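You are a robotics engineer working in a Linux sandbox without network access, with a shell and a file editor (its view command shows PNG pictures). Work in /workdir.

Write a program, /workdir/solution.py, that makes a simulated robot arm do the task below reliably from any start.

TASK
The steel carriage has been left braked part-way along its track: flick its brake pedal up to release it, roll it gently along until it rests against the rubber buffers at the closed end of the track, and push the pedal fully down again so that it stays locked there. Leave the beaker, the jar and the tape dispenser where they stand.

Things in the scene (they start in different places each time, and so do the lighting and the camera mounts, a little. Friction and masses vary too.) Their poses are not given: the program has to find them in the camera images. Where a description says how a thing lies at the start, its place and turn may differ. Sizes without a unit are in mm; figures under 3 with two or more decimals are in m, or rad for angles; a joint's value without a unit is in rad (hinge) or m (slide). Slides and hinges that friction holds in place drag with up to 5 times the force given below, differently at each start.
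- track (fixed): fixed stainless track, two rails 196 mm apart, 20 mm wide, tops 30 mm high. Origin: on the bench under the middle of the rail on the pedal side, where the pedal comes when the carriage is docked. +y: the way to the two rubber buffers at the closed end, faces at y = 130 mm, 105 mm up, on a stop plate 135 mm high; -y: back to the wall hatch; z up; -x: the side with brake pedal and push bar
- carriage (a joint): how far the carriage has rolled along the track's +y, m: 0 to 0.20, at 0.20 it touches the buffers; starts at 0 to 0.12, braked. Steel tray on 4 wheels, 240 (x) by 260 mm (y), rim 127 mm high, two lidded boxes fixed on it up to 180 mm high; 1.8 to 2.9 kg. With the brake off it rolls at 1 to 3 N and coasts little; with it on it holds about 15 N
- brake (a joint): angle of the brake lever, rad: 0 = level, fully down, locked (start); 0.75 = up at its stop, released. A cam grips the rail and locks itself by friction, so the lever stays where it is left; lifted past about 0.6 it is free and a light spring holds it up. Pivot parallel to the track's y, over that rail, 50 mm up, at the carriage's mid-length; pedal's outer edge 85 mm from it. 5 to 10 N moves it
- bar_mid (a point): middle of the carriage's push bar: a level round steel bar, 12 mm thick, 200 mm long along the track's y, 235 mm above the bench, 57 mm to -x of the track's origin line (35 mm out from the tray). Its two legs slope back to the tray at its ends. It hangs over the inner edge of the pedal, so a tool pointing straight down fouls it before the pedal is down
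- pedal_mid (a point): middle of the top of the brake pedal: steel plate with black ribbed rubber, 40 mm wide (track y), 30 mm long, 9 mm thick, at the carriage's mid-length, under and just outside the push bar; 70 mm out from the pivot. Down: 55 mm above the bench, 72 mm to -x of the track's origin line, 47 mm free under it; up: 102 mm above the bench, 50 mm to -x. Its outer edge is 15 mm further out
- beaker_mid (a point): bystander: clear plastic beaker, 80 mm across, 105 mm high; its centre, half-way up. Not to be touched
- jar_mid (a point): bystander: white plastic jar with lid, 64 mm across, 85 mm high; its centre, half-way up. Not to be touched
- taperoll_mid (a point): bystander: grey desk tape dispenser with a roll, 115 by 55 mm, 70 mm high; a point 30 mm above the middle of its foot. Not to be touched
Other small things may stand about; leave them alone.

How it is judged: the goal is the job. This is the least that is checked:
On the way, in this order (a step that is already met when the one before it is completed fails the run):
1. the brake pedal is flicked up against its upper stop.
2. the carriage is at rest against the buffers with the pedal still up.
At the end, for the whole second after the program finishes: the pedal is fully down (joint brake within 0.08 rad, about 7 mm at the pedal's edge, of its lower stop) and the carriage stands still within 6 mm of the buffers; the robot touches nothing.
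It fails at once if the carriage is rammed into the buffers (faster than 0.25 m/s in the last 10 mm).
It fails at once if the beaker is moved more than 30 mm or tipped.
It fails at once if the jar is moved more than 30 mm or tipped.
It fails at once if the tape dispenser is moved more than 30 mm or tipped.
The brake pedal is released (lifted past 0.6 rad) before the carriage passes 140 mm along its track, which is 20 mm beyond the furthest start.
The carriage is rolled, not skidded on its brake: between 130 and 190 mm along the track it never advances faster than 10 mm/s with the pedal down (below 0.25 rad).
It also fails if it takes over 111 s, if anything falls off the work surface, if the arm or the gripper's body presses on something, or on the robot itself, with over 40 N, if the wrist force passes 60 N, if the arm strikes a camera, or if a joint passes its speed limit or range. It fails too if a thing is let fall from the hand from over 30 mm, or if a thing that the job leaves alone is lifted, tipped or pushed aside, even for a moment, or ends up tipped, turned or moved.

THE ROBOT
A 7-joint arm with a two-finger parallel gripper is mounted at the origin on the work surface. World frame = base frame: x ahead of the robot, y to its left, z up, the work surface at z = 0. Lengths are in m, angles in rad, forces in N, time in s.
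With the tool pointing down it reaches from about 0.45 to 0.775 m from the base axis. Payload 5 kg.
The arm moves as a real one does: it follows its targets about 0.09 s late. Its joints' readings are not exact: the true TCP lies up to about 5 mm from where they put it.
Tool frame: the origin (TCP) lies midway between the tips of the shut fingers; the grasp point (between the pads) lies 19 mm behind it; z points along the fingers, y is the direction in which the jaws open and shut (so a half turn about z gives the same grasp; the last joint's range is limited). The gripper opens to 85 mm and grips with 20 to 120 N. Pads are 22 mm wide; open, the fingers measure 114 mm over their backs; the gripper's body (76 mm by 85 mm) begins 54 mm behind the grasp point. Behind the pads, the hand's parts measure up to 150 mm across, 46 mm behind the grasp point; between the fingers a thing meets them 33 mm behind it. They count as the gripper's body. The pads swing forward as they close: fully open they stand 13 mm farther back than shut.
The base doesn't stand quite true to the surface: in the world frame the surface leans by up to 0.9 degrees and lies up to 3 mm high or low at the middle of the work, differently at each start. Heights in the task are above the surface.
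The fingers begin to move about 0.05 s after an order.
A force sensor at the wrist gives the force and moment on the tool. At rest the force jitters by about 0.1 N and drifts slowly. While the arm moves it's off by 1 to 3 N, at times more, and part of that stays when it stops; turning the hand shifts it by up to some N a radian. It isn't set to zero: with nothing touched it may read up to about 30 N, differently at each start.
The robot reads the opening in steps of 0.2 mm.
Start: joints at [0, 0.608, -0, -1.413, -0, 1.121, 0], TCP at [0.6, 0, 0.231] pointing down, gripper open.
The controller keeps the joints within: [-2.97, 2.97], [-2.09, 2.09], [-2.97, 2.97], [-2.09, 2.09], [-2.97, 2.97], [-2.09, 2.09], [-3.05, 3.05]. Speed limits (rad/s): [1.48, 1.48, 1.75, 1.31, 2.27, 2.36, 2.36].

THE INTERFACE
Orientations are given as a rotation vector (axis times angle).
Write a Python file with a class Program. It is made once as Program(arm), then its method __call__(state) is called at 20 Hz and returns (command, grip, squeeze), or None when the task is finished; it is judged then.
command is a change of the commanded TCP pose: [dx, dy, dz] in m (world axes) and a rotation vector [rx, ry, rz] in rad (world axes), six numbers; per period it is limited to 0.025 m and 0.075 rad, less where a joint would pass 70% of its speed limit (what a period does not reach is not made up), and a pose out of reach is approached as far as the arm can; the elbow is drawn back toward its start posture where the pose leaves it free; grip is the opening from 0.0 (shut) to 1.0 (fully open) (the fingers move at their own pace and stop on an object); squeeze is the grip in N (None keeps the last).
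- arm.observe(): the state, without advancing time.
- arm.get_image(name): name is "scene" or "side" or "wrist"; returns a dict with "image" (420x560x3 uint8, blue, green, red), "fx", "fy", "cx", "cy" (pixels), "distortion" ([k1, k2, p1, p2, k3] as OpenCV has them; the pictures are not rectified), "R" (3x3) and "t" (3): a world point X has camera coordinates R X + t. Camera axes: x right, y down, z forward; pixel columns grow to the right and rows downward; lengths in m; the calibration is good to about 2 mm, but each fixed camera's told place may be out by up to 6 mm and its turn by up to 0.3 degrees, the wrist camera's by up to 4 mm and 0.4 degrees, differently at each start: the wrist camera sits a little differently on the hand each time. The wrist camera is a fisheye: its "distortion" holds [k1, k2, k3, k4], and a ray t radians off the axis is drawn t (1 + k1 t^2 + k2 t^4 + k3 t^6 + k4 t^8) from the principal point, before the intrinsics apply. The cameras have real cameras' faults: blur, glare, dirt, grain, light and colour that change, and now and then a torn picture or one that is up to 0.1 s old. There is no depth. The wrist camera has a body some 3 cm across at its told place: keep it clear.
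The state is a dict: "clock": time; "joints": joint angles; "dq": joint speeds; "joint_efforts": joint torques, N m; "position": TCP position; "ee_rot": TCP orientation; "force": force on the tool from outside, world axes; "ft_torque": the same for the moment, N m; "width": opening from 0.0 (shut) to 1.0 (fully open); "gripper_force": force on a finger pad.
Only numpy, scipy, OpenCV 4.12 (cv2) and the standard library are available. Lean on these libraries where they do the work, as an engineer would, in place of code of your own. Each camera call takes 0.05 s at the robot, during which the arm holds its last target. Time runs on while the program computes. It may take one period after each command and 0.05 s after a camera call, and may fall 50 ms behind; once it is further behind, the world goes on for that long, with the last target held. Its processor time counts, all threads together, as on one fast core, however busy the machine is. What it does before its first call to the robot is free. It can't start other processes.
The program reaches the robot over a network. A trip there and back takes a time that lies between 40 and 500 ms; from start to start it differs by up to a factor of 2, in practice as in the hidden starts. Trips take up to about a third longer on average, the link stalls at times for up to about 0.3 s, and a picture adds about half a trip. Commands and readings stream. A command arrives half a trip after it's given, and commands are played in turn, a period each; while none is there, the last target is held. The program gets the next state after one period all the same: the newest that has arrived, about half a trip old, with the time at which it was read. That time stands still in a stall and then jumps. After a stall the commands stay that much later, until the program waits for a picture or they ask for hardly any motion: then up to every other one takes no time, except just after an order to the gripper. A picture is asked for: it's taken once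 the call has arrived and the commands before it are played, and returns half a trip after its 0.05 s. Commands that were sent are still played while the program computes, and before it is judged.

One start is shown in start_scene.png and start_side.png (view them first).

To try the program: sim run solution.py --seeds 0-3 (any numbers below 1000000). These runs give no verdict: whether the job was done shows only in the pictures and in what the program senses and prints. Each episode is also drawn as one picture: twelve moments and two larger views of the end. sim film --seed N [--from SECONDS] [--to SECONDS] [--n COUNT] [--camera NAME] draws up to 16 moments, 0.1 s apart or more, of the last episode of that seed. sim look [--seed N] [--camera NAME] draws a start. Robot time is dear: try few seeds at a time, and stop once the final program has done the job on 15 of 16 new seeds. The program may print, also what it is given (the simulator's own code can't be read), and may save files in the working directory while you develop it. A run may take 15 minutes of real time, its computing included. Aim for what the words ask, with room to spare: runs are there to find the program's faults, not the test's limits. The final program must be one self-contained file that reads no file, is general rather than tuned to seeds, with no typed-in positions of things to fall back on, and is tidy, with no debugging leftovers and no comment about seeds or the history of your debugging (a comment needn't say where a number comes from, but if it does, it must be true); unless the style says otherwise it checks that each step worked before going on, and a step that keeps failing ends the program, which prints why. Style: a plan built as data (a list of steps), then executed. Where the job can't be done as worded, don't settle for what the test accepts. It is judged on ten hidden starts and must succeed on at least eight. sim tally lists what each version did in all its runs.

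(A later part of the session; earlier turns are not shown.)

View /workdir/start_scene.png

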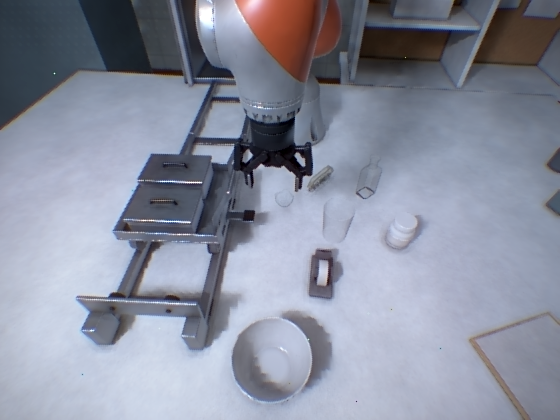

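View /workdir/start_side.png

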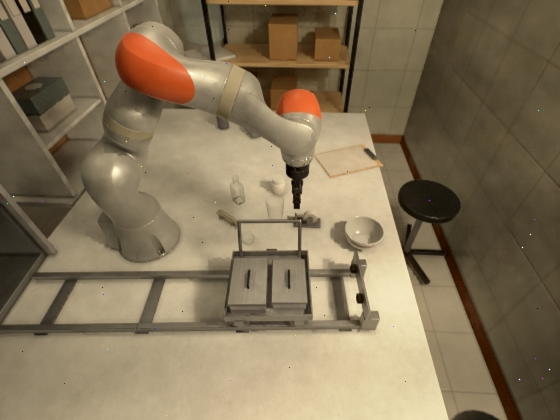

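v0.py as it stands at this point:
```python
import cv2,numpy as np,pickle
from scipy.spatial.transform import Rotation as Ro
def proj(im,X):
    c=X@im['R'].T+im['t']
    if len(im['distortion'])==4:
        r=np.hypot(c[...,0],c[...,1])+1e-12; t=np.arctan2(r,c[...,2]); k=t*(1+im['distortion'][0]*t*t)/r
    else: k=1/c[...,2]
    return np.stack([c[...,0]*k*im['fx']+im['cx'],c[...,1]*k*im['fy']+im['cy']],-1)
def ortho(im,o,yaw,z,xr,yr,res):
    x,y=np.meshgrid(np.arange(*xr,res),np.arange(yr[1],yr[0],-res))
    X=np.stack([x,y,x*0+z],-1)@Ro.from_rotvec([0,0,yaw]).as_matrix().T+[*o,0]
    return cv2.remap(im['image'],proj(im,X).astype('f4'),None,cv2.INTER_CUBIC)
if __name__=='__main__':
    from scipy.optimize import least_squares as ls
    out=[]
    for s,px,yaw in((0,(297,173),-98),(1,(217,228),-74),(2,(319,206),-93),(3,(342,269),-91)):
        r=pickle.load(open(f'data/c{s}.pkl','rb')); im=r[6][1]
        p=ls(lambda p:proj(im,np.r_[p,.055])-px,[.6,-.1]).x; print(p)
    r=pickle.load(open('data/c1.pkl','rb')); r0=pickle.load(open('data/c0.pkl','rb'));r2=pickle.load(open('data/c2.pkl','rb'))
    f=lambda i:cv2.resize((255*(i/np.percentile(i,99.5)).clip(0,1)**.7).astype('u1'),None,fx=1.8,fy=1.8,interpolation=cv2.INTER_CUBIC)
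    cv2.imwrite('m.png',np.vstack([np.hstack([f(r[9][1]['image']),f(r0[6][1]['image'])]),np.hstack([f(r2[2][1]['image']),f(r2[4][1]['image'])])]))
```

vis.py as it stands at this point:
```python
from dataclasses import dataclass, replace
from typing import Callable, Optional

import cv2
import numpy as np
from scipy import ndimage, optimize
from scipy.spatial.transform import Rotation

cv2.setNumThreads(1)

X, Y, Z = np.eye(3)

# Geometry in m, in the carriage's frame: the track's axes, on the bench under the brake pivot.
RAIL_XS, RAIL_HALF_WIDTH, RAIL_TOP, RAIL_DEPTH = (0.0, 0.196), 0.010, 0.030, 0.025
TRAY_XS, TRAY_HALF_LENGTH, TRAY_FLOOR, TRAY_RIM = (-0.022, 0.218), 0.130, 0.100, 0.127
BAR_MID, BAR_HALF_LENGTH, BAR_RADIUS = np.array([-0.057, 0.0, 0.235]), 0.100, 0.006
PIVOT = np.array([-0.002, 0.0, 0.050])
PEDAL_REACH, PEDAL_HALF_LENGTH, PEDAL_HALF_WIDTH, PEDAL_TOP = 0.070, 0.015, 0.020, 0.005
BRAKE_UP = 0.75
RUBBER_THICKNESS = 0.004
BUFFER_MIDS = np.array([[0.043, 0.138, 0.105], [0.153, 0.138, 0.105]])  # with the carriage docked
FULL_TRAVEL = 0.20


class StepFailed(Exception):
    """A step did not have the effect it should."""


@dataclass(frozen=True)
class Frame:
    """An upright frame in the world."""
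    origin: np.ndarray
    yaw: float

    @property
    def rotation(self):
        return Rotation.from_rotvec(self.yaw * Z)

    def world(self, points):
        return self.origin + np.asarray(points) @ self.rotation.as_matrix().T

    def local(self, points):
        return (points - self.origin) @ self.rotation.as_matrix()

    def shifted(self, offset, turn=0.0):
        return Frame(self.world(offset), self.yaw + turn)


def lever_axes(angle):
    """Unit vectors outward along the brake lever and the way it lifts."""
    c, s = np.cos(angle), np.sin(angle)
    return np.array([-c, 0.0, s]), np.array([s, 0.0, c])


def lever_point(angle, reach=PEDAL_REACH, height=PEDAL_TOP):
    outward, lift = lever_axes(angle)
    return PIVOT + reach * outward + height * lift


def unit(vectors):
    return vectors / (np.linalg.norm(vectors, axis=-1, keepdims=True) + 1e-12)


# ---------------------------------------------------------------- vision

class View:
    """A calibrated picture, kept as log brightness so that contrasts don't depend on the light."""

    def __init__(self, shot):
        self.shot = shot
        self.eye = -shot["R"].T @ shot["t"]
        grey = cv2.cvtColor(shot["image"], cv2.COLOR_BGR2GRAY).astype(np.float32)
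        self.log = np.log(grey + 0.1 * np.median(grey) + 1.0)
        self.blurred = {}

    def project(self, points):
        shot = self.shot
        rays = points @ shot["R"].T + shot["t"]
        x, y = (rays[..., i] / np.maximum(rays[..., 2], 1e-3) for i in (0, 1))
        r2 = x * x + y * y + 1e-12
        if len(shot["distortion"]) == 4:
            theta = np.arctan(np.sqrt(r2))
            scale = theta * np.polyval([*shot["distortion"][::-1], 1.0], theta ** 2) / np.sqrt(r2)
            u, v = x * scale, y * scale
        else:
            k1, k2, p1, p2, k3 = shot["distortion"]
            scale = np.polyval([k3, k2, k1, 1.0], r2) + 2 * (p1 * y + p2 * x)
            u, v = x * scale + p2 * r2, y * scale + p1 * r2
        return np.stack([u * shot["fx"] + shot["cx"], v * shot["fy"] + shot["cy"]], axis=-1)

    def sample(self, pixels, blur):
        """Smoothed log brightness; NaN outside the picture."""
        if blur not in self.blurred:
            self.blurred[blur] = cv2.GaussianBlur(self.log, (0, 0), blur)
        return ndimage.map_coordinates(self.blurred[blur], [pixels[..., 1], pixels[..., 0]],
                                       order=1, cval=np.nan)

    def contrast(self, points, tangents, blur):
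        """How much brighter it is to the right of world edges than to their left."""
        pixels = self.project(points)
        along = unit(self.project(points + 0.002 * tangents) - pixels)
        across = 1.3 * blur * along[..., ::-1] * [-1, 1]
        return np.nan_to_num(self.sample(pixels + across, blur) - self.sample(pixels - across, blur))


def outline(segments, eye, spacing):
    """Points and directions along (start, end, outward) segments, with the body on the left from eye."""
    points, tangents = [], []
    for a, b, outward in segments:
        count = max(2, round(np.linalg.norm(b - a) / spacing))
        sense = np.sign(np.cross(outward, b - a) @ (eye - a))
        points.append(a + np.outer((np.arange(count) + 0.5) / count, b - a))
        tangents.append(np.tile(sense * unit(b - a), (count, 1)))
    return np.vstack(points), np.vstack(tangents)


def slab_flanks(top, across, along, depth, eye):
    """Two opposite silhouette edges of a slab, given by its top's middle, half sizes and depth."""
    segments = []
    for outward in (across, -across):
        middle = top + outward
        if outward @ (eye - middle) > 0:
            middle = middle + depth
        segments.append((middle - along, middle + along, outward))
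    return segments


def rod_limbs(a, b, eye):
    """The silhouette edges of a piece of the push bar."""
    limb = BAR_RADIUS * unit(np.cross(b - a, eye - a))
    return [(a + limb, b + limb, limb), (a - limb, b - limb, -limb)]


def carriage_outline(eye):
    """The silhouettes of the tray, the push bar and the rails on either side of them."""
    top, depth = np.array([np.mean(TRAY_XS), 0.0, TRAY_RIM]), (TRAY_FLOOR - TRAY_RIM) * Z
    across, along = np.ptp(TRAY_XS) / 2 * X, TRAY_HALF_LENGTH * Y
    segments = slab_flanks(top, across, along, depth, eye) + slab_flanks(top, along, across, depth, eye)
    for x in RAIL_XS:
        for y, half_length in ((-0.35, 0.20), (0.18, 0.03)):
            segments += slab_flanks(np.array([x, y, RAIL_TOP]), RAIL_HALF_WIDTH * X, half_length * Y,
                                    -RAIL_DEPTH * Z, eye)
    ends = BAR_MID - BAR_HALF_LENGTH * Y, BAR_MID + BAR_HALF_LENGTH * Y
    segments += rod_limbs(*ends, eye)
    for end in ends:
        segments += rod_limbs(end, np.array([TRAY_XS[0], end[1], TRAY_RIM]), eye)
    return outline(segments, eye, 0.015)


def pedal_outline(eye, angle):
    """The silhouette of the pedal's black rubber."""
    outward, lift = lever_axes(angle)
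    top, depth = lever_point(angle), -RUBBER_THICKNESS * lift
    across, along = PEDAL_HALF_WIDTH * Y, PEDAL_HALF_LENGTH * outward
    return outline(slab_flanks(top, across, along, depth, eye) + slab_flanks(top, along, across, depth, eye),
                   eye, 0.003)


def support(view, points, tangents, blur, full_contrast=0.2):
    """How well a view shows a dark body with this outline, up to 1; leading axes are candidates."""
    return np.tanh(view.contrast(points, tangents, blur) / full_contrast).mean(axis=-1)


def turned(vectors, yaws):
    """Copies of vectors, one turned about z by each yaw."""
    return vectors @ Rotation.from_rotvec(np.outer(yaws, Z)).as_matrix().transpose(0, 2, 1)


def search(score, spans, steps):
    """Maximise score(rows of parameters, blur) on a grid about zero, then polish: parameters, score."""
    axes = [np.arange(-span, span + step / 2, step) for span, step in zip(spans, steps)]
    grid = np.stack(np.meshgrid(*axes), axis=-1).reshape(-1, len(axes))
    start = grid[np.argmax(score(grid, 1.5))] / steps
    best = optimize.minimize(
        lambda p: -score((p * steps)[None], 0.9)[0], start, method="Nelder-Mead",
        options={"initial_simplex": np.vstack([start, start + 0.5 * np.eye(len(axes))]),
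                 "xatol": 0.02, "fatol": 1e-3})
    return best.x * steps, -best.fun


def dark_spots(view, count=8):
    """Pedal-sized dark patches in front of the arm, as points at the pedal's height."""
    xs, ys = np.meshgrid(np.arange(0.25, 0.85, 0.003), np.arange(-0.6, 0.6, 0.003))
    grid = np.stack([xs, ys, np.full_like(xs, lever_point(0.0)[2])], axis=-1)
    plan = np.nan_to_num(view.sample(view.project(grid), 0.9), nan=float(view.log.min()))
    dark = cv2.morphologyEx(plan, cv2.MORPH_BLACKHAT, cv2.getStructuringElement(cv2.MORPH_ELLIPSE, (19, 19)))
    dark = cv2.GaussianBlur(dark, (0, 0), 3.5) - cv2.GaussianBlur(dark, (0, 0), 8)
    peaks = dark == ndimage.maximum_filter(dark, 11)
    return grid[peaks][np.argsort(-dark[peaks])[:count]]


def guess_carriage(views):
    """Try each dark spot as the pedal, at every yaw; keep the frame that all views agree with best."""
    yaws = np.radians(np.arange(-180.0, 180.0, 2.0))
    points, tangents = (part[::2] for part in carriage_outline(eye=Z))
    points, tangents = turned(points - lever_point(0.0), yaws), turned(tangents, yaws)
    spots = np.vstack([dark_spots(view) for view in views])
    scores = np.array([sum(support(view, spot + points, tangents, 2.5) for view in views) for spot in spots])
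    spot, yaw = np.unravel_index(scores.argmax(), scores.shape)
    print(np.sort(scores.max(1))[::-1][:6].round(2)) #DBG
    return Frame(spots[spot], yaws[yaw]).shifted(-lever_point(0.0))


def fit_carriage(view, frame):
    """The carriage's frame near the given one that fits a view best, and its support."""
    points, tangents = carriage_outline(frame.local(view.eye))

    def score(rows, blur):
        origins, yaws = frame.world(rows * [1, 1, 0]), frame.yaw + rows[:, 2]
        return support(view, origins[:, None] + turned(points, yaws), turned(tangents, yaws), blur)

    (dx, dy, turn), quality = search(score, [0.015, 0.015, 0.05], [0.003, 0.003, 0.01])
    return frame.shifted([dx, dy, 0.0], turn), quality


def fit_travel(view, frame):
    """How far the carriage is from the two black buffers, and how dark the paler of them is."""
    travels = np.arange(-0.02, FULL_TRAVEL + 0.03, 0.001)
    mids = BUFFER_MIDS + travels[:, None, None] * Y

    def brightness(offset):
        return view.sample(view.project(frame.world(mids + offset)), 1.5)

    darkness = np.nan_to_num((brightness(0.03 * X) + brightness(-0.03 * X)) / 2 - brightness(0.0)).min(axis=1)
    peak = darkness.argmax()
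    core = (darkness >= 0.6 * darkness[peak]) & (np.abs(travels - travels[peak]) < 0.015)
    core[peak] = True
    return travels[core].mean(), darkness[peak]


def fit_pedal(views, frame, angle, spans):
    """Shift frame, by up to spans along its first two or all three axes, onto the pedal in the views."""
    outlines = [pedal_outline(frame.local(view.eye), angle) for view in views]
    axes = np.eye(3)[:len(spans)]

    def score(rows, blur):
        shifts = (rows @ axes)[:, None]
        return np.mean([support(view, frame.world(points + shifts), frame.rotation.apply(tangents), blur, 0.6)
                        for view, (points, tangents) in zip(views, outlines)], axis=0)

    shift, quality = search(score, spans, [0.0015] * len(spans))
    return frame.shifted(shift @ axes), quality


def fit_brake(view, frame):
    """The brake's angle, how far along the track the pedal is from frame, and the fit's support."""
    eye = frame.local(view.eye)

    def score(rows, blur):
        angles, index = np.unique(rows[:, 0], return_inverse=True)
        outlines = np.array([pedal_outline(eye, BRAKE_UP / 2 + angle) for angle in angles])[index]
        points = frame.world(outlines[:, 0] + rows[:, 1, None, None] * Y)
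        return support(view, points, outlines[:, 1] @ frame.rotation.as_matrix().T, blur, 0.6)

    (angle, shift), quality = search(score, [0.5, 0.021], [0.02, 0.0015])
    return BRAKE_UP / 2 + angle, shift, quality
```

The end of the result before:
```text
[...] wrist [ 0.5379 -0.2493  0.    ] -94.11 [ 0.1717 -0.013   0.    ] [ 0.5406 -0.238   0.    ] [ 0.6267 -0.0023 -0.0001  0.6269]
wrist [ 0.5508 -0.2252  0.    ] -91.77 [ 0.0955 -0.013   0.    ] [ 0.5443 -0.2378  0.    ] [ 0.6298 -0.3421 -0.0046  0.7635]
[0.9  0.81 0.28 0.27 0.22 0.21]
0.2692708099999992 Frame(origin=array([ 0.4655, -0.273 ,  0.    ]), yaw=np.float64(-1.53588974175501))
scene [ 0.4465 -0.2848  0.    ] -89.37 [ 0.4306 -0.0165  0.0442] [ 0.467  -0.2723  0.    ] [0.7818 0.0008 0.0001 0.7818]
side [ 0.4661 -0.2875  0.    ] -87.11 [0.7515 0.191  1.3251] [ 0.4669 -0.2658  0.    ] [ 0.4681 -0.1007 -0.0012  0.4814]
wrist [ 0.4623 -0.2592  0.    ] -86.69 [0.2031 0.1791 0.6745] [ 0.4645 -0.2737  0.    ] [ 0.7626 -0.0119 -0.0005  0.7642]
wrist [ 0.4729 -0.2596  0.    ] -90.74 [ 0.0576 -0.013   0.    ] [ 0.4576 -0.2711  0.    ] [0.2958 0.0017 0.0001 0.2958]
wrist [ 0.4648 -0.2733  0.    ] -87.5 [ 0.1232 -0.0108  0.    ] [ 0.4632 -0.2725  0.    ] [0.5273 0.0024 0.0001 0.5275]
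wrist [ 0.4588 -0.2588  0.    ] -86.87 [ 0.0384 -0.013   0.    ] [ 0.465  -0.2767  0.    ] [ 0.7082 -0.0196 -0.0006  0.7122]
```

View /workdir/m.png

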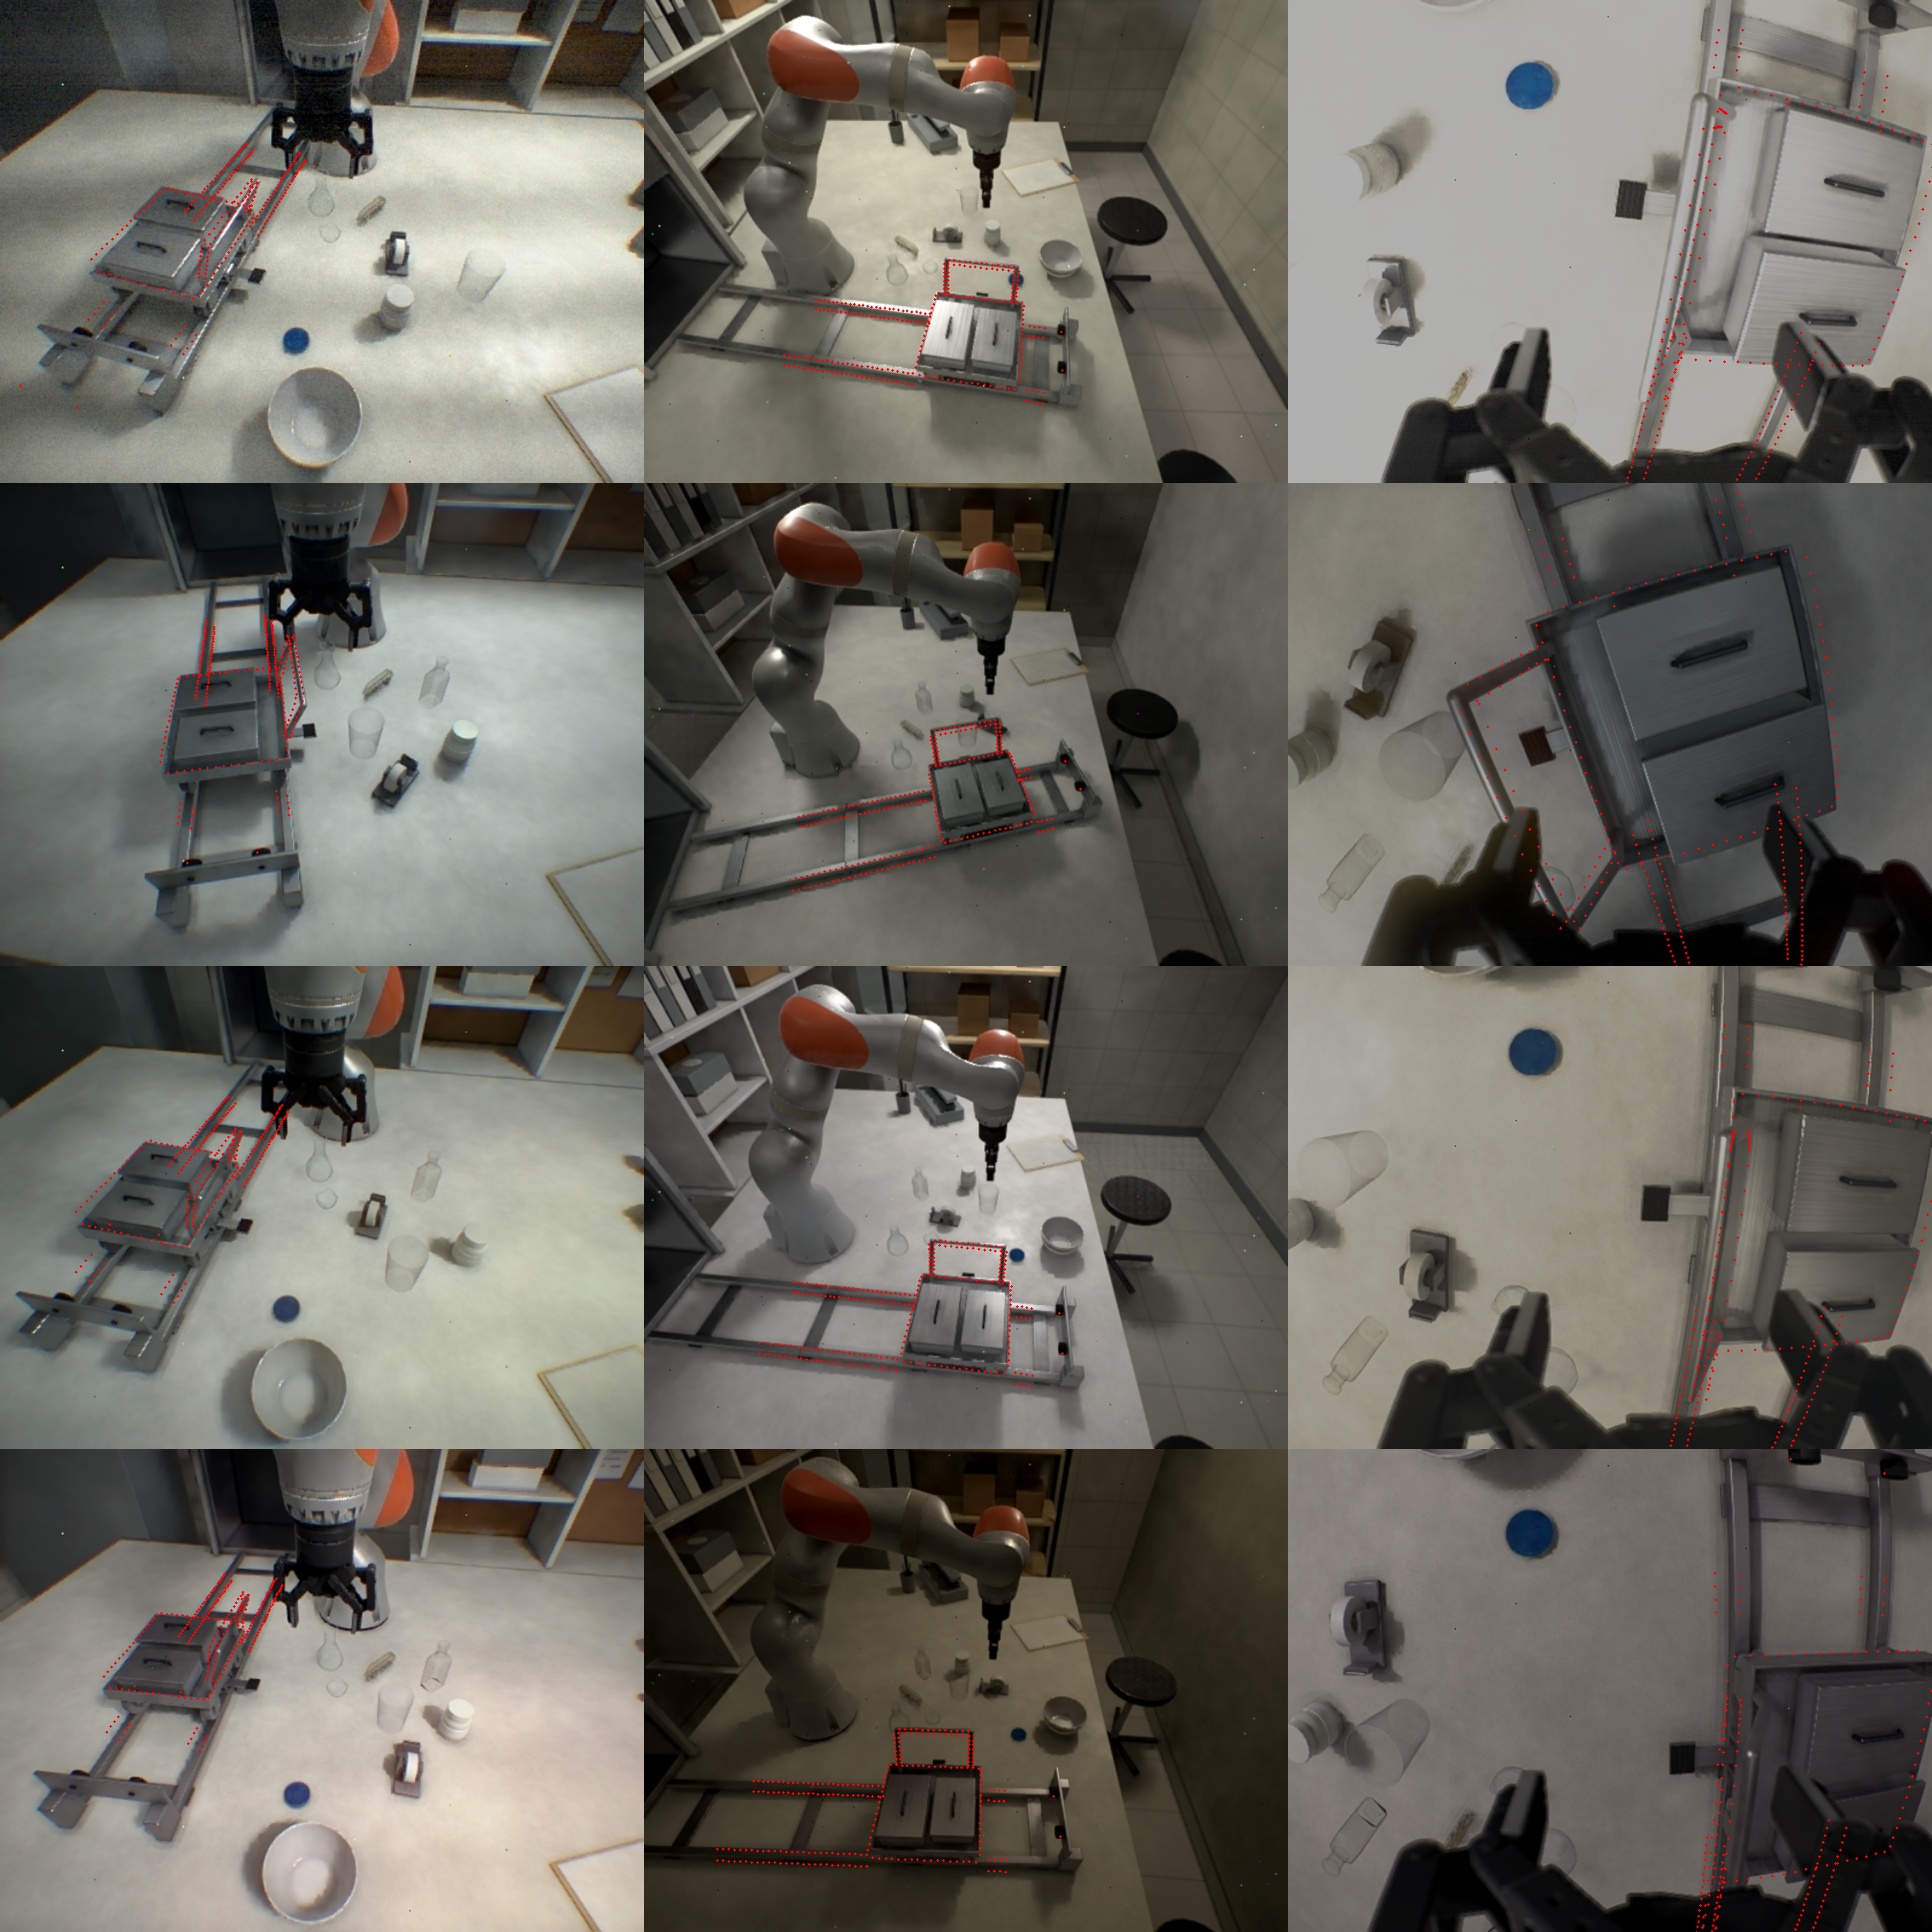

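```bash
cd /workdir; cat > t2.py <<'E'
from vis import *
import pickle
from v0 import ortho
def draw(v,f,box,k):
    i=v.shot['image'][box[1]:box[3],box[0]:box[2]]; i=(255*(i/np.percentile(i,99.5)).clip(0,1)**.7).astype('u1')
    i=cv2.resize(i,None,fx=k,fy=k,interpolation=cv2.INTER_CUBIC)
    for p in v.project(f.world(np.vstack([carriage_outline(f.local(v.eye))[0],pedal_outline(f.local(v.eye),0)[0]]))): cv2.circle(i,tuple(((p-box[:2]+.5)*k).astype(int).tolist()),1,(0,0,255),-1)
    return i
r=pickle.load(open('data/c1.pkl','rb')); f=Frame(np.array([.540,-.1104,0]),np.radians(-72.4))
r2=pickle.load(open('data/c2.pkl','rb')); f2=Frame(np.array([.5435,-.238,0]),np.radians(-92.6))
a=np.hstack([draw(View(r[6][1]),f,(100,20,500,420),2.5),draw(View(r2[6][1]),f2,(160,0,560,400),2.5)])
b=np.hstack([draw(View(r2[3][1]),f2,(10,110,260,360),4),draw(View(r2[4][1]),f2,(150,170,400,420),4)])
cv2.imwrite('m.png',np.vstack([a,b]))
E
python3 t2.py
```

View /workdir/m.png

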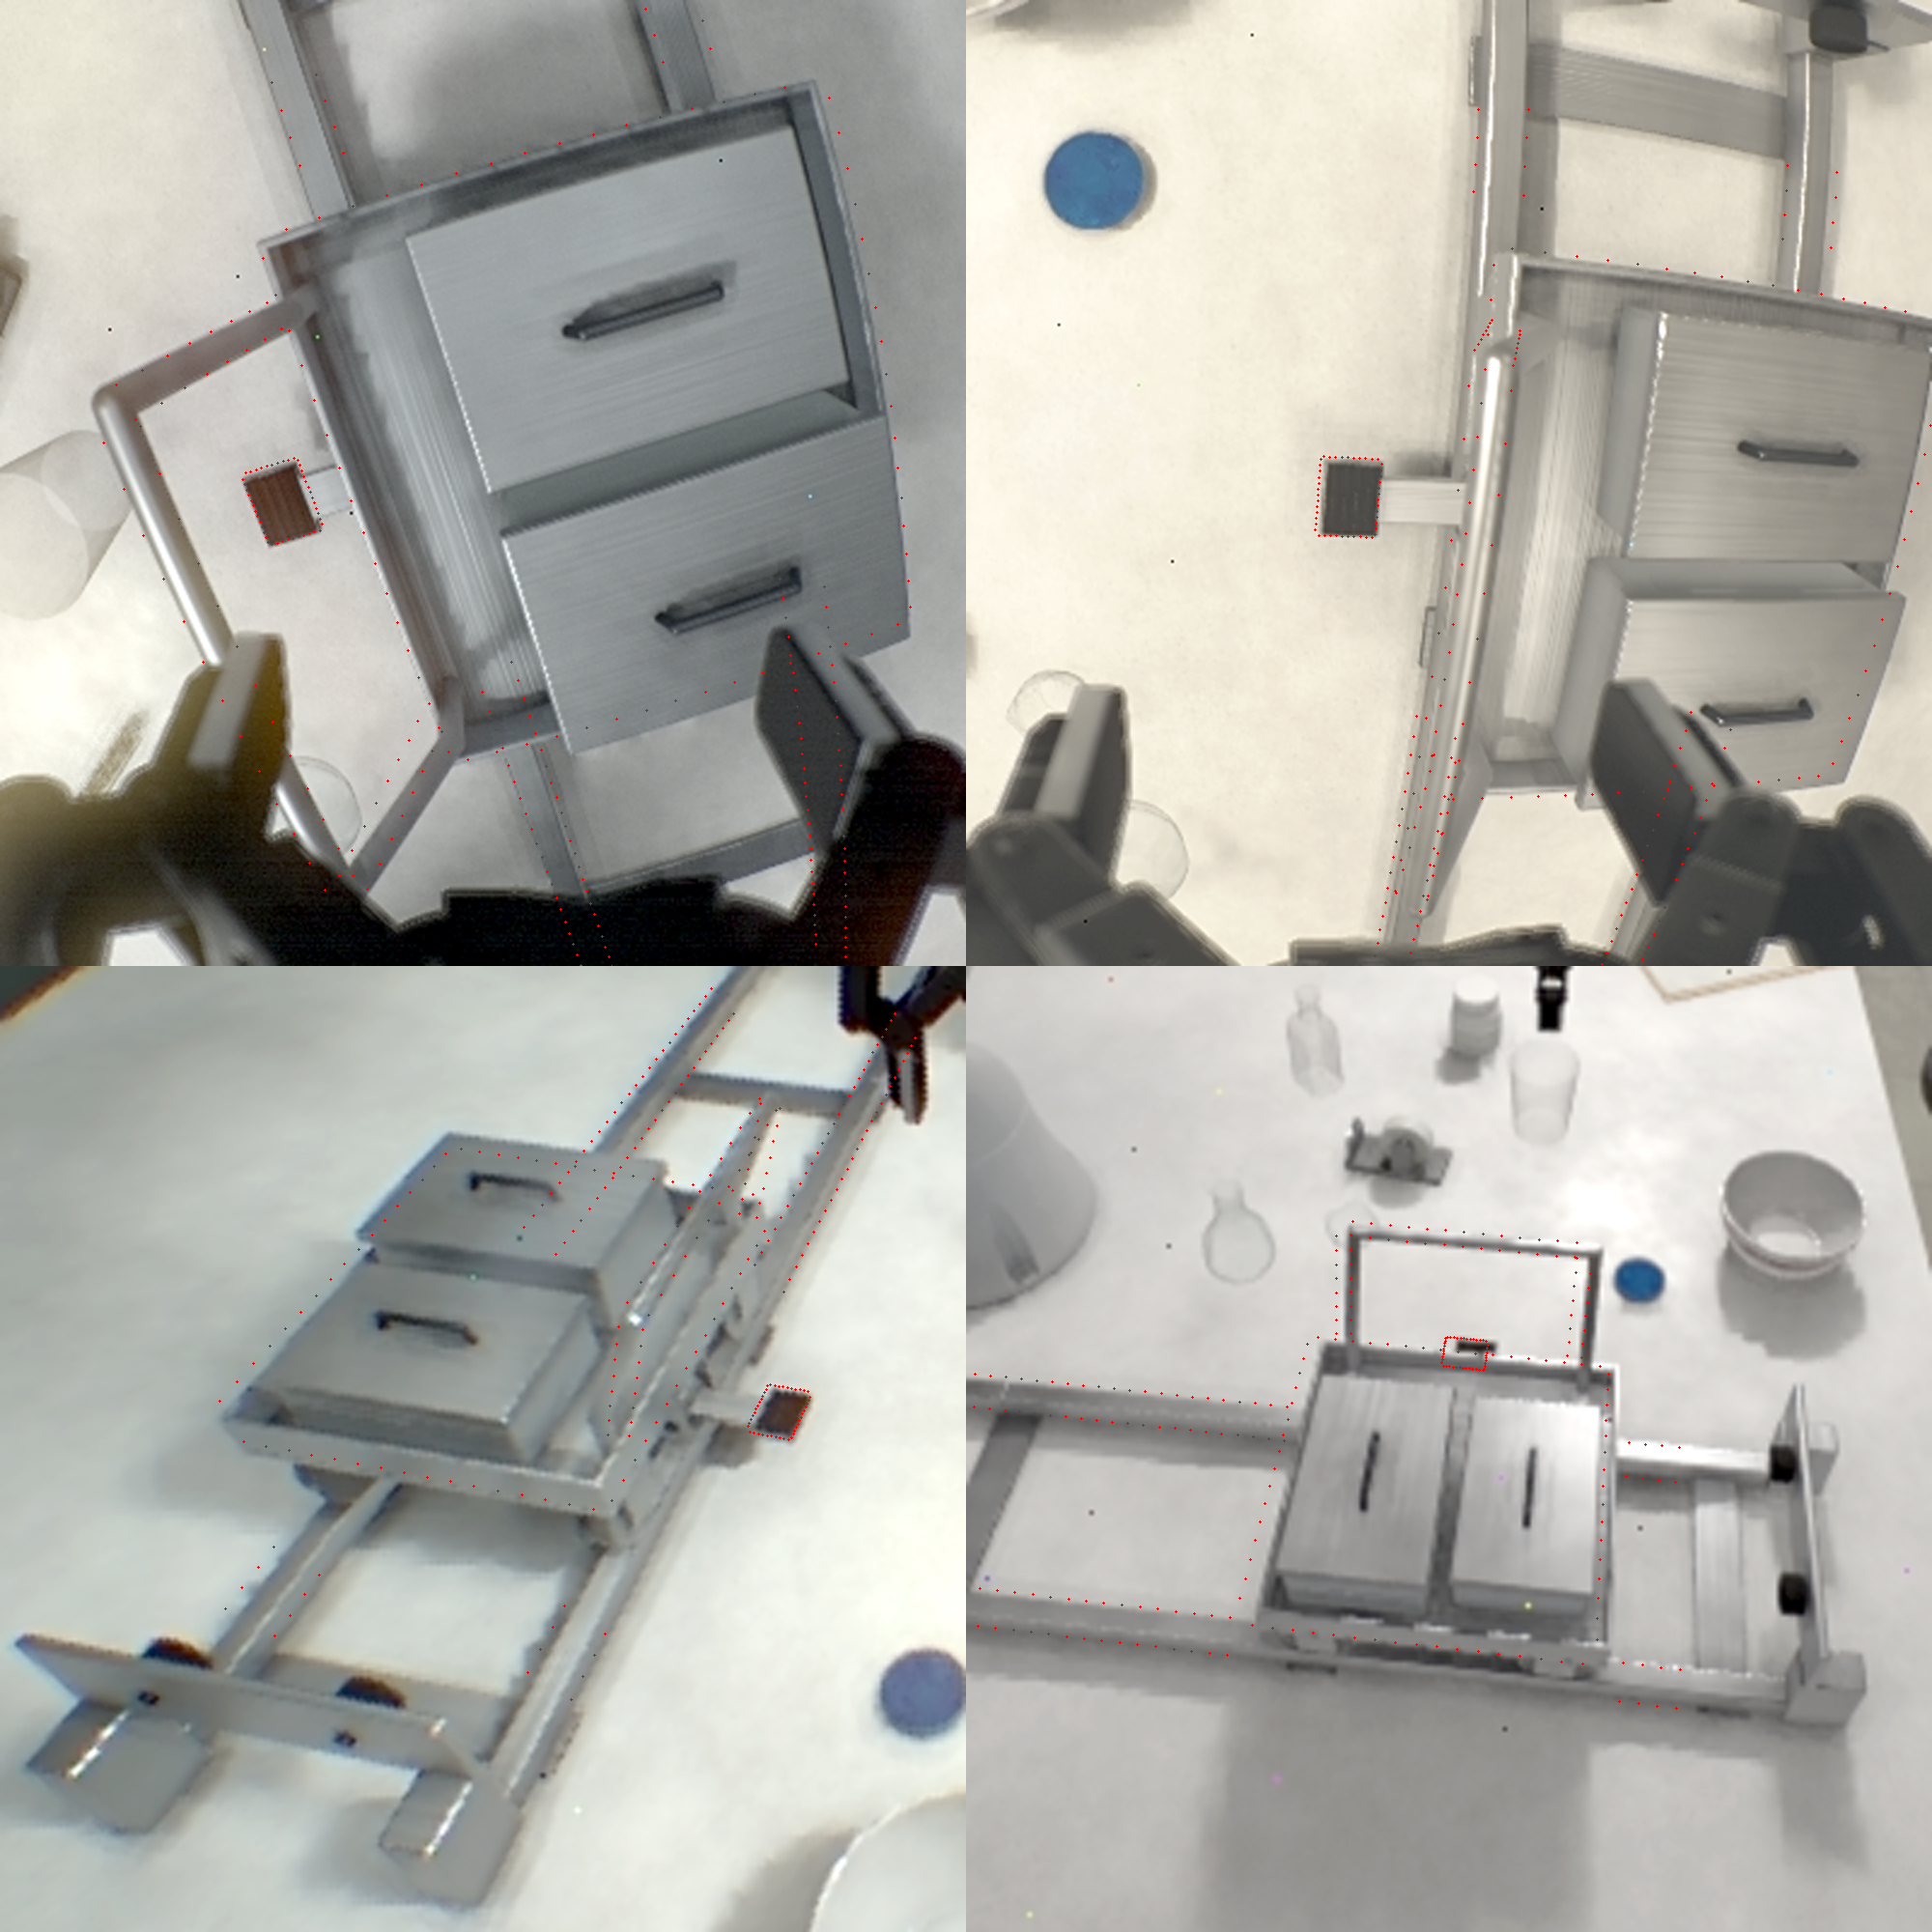

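```bash
cd /workdir; python3 - <<'E'
s=open('vis.py').read()
s=''.join(l for l in s.splitlines(True) if '#DBG' not in l)
s=s.replace("RUBBER_THICKNESS = 0.004","RUBBER_HALF_LENGTH, RUBBER_HALF_WIDTH, RUBBER_THICKNESS = 0.014, 0.019, 0.003")
s=s.replace("PEDAL_REACH, PEDAL_HALF_LENGTH, PEDAL_HALF_WIDTH, PEDAL_TOP = 0.070, 0.015, 0.020, 0.005","PEDAL_REACH, PEDAL_WIDTH, PEDAL_TOP = 0.070, 0.040, 0.005")
s=s.replace("PEDAL_HALF_WIDTH * Y, PEDAL_HALF_LENGTH * outward","RUBBER_HALF_WIDTH * Y, RUBBER_HALF_LENGTH * outward")
s=s.replace("[0.015, 0.015, 0.05], [0.003","[0.027, 0.021, 0.06], [0.003")
s='''"""Release the carriage's brake, roll the carriage up to its buffers and lock it there.

The cameras find the carriage by fitting its silhouette. The hand works on the pedal leaning outward
just enough to clear the push bar, which also keeps it above the things on the bench. All contact
moves give way sideways to the wrist force and end when they feel the stop. PLAN lists the steps.
"""
'''+s+'''

# ---------------------------------------------------------------- motion

PERIOD = 0.05
FULL_OPENING = 0.085
PAD_HALF_WIDTH = 0.011
BUMP_FORCE = 20.0   # N, ends a move that should touch nothing
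MAX_FORCE = 48.0    # N, ends a contact move
GIVE = 0.00012      # m/s of yielding per N
DEAD_FORCE = 1.5    # N, not yielded to


class Hand:
    """Keeps the commanded pose. Its motions are generators of one command per period."""

    def __init__(self, state):
        self.state = state
        self.position = np.array(state["position"])
        self.rotation = Rotation.from_rotvec(state["ee_rot"])
        self.opening, self.squeeze = FULL_OPENING, 20.0
        self.force_zero = np.array(state["force"])

    @property
    def force(self):
        return self.state["force"] - self.force_zero

    @property
    def width(self):
        return self.state["width"] * FULL_OPENING

    def command(self, position=None, rotation=None):
        change = np.zeros(6)
        if position is not None:
            change[:3], self.position = position - self.position, position
        if rotation is not None:
            change[3:], self.rotation = (rotation * self.rotation.inv()).as_rotvec(), rotation
        return change, self.opening / FULL_OPENING, self.squeeze

    def wait(self, seconds):
        for _ in range(round(seconds / PERIOD)):
            yield self.command()

    def settle(self):
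        """Wait for the readings to show the arm at rest on its target; False if it isn't."""
        for _ in range(round(1.5 / PERIOD)):
            yield self.command()
            if np.linalg.norm(self.state["position"] - self.position) < 0.0005 and np.abs(self.state["dq"]).max() < 0.01:
                return True
        return False

    def tare(self):
        yield from self.wait(0.15)
        readings = []
        for _ in range(5):
            yield self.command()
            readings.append(self.state["force"])
        self.force_zero = np.mean(readings, axis=0)

    def glide(self, position, rotation, speed=0.25):
        """A smooth straight move through free space."""
        start, start_rotation, start_force = self.position, self.rotation, self.force
        turn = (rotation * start_rotation.inv()).as_rotvec()
        seconds = 0.2 + 1.5 * max(np.linalg.norm(position - start) / speed, np.linalg.norm(turn) / 1.1)
        for t in np.linspace(0.0, 1.0, round(seconds / PERIOD) + 1)[1:]:
            share = t * t * (3 - 2 * t)
            yield self.command(start + share * (position - start), Rotation.from_rotvec(share * turn) * start_rotation)
            if min(np.linalg.norm(self.force - start_force), np.linalg.norm(self.force)) > BUMP_FORCE:
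                raise StepFailed("the hand bumped into something")

    def move(self, position, rotation, speed=0.25):
        """Glide to a pose and come to rest there, making up for any motion the controller cut short."""
        for _ in range(2):
            yield from self.glide(position, rotation, speed)
            if (yield from self.settle()):
                return
            self.position = np.array(self.state["position"])
            self.rotation = Rotation.from_rotvec(self.state["ee_rot"])
        raise StepFailed("the arm does not reach its target")

    def give(self, axes):
        """One period's yielding to the force along the given world axes."""
        force = np.asarray(axes) @ self.force
        return GIVE * PERIOD * (force - np.clip(force, -DEAD_FORCE, DEAD_FORCE)) @ axes

    def grasp(self, width, squeeze):
        """Close slowly on a thing of known width, letting it centre the hand."""
        self.squeeze = squeeze
        openings = [*np.linspace(width + 0.014, width - 0.002, 30), *np.zeros(20)]
        for self.opening in openings:
            yield self.command(self.position + self.give([self.rotation.apply(Y)]))
        if abs(self.width - width) > 0.005:
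            raise StepFailed(f"the fingers closed to {self.width * 1000:.0f} mm, not {width * 1000:.0f} mm")

    def open_to(self, opening):
        self.opening = opening
        for _ in range(round(2.5 / PERIOD)):
            yield self.command()
            if abs(self.width - opening) < 0.003:
                return
        raise StepFailed("the fingers do not follow their order")

    def drive_to_stop(self, path, start, stop, margin, speed, firmness):
        """Follow path(distance) -> pose from start until a stop is felt within margin of stop.

        The last part is crept. The stop is felt when the resistance rises by firmness over the
        drag met before; the hand then backs off to where about half of that rise was felt.
        """
        distance, pace, offset = start, 0.0, self.position - path(start)[0]
        drags = [0.0]
        while distance < stop + margin:
            ahead = unit(path(distance + 0.001)[0] - path(distance)[0])
            resistance = -self.force @ ahead
            felt_at = distance - (self.position - self.state["position"]) @ ahead
            if felt_at < stop - margin:
                drags.append(resistance)
            elif resistance > min(np.median(drags[-8:]) + firmness, MAX_FORCE - 3):
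                return felt_at
            if np.linalg.norm(self.force) > MAX_FORCE:
                raise StepFailed(f"jammed {(stop - felt_at) * 1000:.0f} mm before the stop")
            pace = np.clip(2.0 * (stop - margin - distance), CREEP_SPEED, min(speed, max(pace, CREEP_SPEED) + 0.002))
            distance += pace * PERIOD
            offset = offset + self.give(linalg.null_space([ahead]).T)
            position, rotation = path(distance)
            yield self.command(position + offset, rotation)
        raise StepFailed("no stop was felt")


# ---------------------------------------------------------------- the job

CLEAR_HEIGHT = 0.28     # the fingers pass over the push bar
HOLD_REACH = 0.075      # from the pivot to where the fingers work on the pedal
PINCH_DEPTH = 0.014     # from the TCP back to where the pads hold the pedal
BAR_DEPTH = 0.016       # and the bar
LOW_LEAN, PINCH_LEAN, PRESS_LEAN = np.radians([20.0, 30.0, 40.0])


class Job:
    """The actions and checks of the plan, and what is known about the carriage."""

    def __init__(self, arm, hand):
        self.arm, self.hand = arm, hand
        self.carriage = None    # its Frame
        self.travel = None      # its distance from the buffers

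    def look(self, camera):
        return View(self.arm.get_image(camera))

    def upright_pose(self, point):
        """Pointing down, jaws across the track, camera toward the buffers."""
        return self.carriage.world(point), self.carriage.rotation * Rotation.from_matrix(np.c_[Y, X, -Z])

    def leaning_pose(self, point, lean, tool_point):
        """Leaning away from the carriage, jaws along the track, camera outward, with tool_point on point."""
        rotation = self.carriage.rotation * Rotation.from_rotvec((np.pi - lean) * Y)
        return self.carriage.world(point) - rotation.apply(tool_point), rotation

    def pinch_pose(self, angle, standoff=0.0, aside=0.0):
        """The pads on either side of the pedal."""
        lean = LOW_LEAN + (PINCH_LEAN - LOW_LEAN) * angle / BRAKE_UP
        return self.leaning_pose(lever_point(angle, HOLD_REACH, 0.0) + aside * Y, lean, (standoff - PINCH_DEPTH) * Z)

    def press_pose(self, angle, standoff=0.0, above=0.0):
        """The lower edge of the shut fingertips on top of the pedal."""
        lean = np.interp(angle, [0.0, BRAKE_UP], [LOW_LEAN, PRESS_LEAN])
        return self.leaning_pose(lever_point(angle, HOLD_REACH) + above * Z, lean, PAD_HALF_WIDTH * X + standoff * Z)

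    def overhead_pose(self):
        """The wrist camera looks down past the bar at the pedal."""
        return self.upright_pose([-0.11, -0.05, CLEAR_HEIGHT])

    def gate_pose(self):
        """Above and outside the bar: the hand turns here, and goes straight down to the pedal."""
        return self.leaning_pose([-0.16, 0.0, CLEAR_HEIGHT], LOW_LEAN, np.zeros(3))

    def rise(self):
        x, y, _ = self.hand.position
        yield from self.hand.move(np.array([x, y, CLEAR_HEIGHT + 0.05]), self.hand.rotation)

    def survey(self):
        yield from self.hand.wait(0.1)
        scene, side, wrist = (self.look(camera) for camera in ("scene", "side", "wrist"))
        guess = guess_carriage([scene, side, wrist])
        fitted, quality = fit_carriage(side, guess)
        self.travel, darkness = fit_travel(side, fitted)
        print("survey", guess, fitted, quality, self.travel, darkness) #DBG
        require(quality > 0.3, "the carriage is not seen")
        require(darkness > 0.3, "the buffers are not seen")
        self.carriage = Frame(guess.origin, fitted.yaw)

    def find_pedal(self):
        yield from self.hand.move(*self.overhead_pose())
        frame, quality = fit_pedal([self.look("wrist")], self.carriage, 0.0, [0.024, 0.024])
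        print("over", self.carriage.local(frame.origin), quality) #DBG
        require(quality > PEDAL_SUPPORT, "the pedal is not seen from above")
        self.carriage = frame

    def measure_pedal(self):
        views = []
        for standoff, aside in ((0.10, -0.05), (0.10, 0.05), (0.05, 0.0)):
            yield from self.hand.move(*self.pinch_pose(0.0, standoff, aside))
            views.append(self.look("wrist"))
        frame, quality = fit_pedal(views, self.carriage, 0.0, [0.012, 0.012, 0.012])
        print("close", self.carriage.local(frame.origin), quality, fit_brake(views[-1], frame)) #DBG
        require(quality > PEDAL_SUPPORT, "the close views of the pedal do not agree")
        self.carriage = frame

    def go_to_gate(self):
        yield from self.hand.glide(*self.gate_pose())

    def lift_pedal(self):
        hand = self.hand
        yield from hand.open_to(PEDAL_WIDTH + 0.025)
        yield from hand.move(*self.pinch_pose(0.0), speed=0.05)
        yield from hand.tare()
        yield from hand.grasp(PEDAL_WIDTH, 50.0)
        print("centred", self.carriage.local(hand.position), hand.width) #DBG
        arc = yield from hand.drive_to_stop(lambda arc: self.pinch_pose(arc / HOLD_REACH), 0.0, BRAKE_UP * HOLD_REACH,
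                                            margin=0.008, speed=0.015, firmness=8.0)
        print("lifted", arc / HOLD_REACH) #DBG
        yield from hand.open_to(PEDAL_WIDTH + 0.025)
        yield from hand.glide(*self.pinch_pose(BRAKE_UP, 0.06), speed=0.1)

    def check_up(self):
        yield from self.go_to_gate()
        yield from self.hand.move(*self.overhead_pose())
        print("up", fit_brake(self.look("wrist"), self.carriage)) #DBG

    def roll(self):
        hand = self.hand
        hold = BAR_MID - BAR_DEPTH * Z
        yield from hand.glide(*self.upright_pose([*hold[:2], CLEAR_HEIGHT]))
        yield from hand.move(*self.upright_pose(hold), speed=0.08)
        yield from hand.tare()
        yield from hand.grasp(2 * BAR_RADIUS, 30.0)
        print("centred", self.carriage.local(hand.position), hand.width) #DBG
        rolled = yield from hand.drive_to_stop(lambda y: self.upright_pose(hold + y * Y), 0.0, self.travel,
                                               margin=0.012, speed=0.04, firmness=8.0)
        print("rolled", rolled, self.travel, self.carriage.local(hand.position)) #DBG
        self.carriage = self.carriage.shifted(rolled * Y)
        yield from hand.open_to(0.06)
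        yield from hand.glide(*self.upright_pose([*hold[:2], CLEAR_HEIGHT]))
        yield from self.hand.move(*self.overhead_pose())
        print("up", fit_brake(self.look("wrist"), self.carriage)) #DBG
        side = self.look("side"); f, q = fit_carriage(side, self.carriage); print("side", q, fit_travel(side, f)) #DBG

    def press_pedal(self):
        hand = self.hand

        def path(arc):
            return self.press_pose(BRAKE_UP - max(arc, 0.0) / HOLD_REACH, above=max(-arc, 0.0))

        hand.opening, hand.squeeze = 0.0, 60.0
        yield from self.go_to_gate()
        yield from hand.glide(*self.press_pose(BRAKE_UP, 0.05, 0.01))
        yield from hand.move(*path(-0.01), speed=0.05)
        yield from hand.tare()
        self.look("wrist") #DBG
        arc = yield from hand.drive_to_stop(path, -0.01, BRAKE_UP * HOLD_REACH, margin=0.010, speed=0.015, firmness=12.0)
        print("pressed", BRAKE_UP - arc / HOLD_REACH) #DBG
        yield from hand.move(*self.pinch_pose(0.0, 0.07), speed=0.08)
        yield from hand.open_to(FULL_OPENING)
        print("down", fit_brake(self.look("wrist"), self.carriage)) #DBG


def require(condition, reason):
    if not condition:
        raise StepFailed(reason)

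PEDAL_SUPPORT = 0.35
CREEP_SPEED = 0.003
PLAN = [Job.rise, Job.survey, Job.find_pedal, Job.go_to_gate, Job.measure_pedal, Job.lift_pedal, Job.check_up, Job.roll, Job.press_pedal]

class Program:
    def __init__(self, arm):
        self.job = Job(arm, Hand(arm.observe()))
        self.commands = self.execute()

    def execute(self):
        try:
            for step in PLAN:
                print(step.__name__, self.job.hand.state["clock"])
                yield from step(self.job)
        except StepFailed as e:
            print("FAIL", e)

    def __call__(self, state):
        self.job.hand.state = state
        return next(self.commands, None)
'''
s=s.replace("from scipy import ndimage","from scipy import linalg, ndimage")
open('solution.py','w').write(s)
E
cat > wrap.txt <<'E'

import pickle
np.set_printoptions(precision=4,suppress=True,legacy='1.25')
_P=Program
class _Arm:
    def __init__(s,a): s.a=a; s.ims=[]; s.job=None
    def observe(s): return s.a.observe()
    def get_image(s,n):
        im=s.a.get_image(n); c=s.job.carriage; s.ims.append((n,im,s.a.observe(),None if c is None else (c.origin,c.yaw))); return im
class Program(_P):
    def __init__(s,arm):
        s.A=_Arm(arm); super().__init__(s.A); s.A.job=s.job; s.log=[]
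    def __call__(s,st):
        r=super().__call__(st); h=s.job.hand; c=s.job.carriage
        if c is not None:
            R=c.rotation.as_matrix()
            s.log.append(np.r_[st['clock'],c.local(st['position']),c.local(h.position),h.force@R,h.width,st['gripper_force'],st['ft_torque']@R,st['joints']])
        if r is None or len(s.log)%200==199:
            n='data/r_%d.pkl'%(abs(s.A.ims[0][1]['t'][0])*1e7)
            pickle.dump((np.array(s.log),s.A.ims),open(n,'wb'))
            if r is None: print('LOG',n)
        return r
E
cat > go.sh <<'E'
cat solution.py wrap.txt > dev.py; sim run dev.py --seeds $1 > out.txt; cat out.txt >> all.txt
awk '/^seed [0-9]+:/{s=$2+0} /LOG/{print "mv "$2" data/s"s".pkl"}' out.txt | sh; grep -v LOG out.txt
E
cat > plot.py <<'E'
import sys,pickle,numpy as np,cv2
rows=[]
for s in sys.argv[1:]:
    L,_=pickle.load(open(f'data/s{s}.pkl','rb')); H=380 if len(sys.argv)<6 else 240; im=np.full((H,1900,3),255,'u1'); t=L[:,0]; t0=14
    fx=lambda t:(t-t0)/(L[-1,0]-t0)*1880+15; fy=lambda f:H/2-f*H/100
    for f in range(-40,50,10): cv2.line(im,(0,int(fy(f))),(1900,int(fy(f))),(215,215,215)); cv2.putText(im,str(f),(0,int(fy(f))),0,.4,0)
    for k in range(t0,int(t[-1]),2): cv2.putText(im,str(k),(int(fx(k)),H-4),0,.4,0)
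    for v,c in((L[:,7],(0,0,255)),(L[:,8],(0,160,0)),(L[:,9],(255,0,0)),(L[:,3]*300-45,(130,130,130)),(L[:,10]*500,(0,190,230))):
        cv2.polylines(im,[np.c_[fx(t),fy(v)].astype('i4')],False,c,1,cv2.LINE_AA)
    cv2.putText(im,s,(40,25),0,.8,0); rows.append(im)
cv2.imwrite('m.png',np.vstack(rows))
E
sh go.sh 0-0; python3 plot.py 0
```

View /workdir/m.png

```text
seed 0: ran (13.96 s, 0.68 s of it while the program computed)
  peaks (forces smoothed over 0.04 s; joint_speed as a share of its limit): {'wrist_N': 1.48, 'joint_speed': 0.31}
  printed:
    rise 0.0
    survey 1.025
    survey Frame(origin=array([ 0.5815, -0.2156,  0.    ]), yaw=-1.6755160819145565) Frame(origin=array([ 0.5799, -0.2261,  0.    ]), yaw=-1.692126427720959) 0.5771335363388062 0.1015000000000001 1.6212966
    find_pedal 1.125
    over [-0.0027 -0.0035  0.    ] 0.7686852812767029
    go_to_gate 5.375
    measure_pedal 8.0667
    FAIL the arm does not reach its target
seed 0 drawn, picture: /workdir/pics/film_5_0.png
1 run
```

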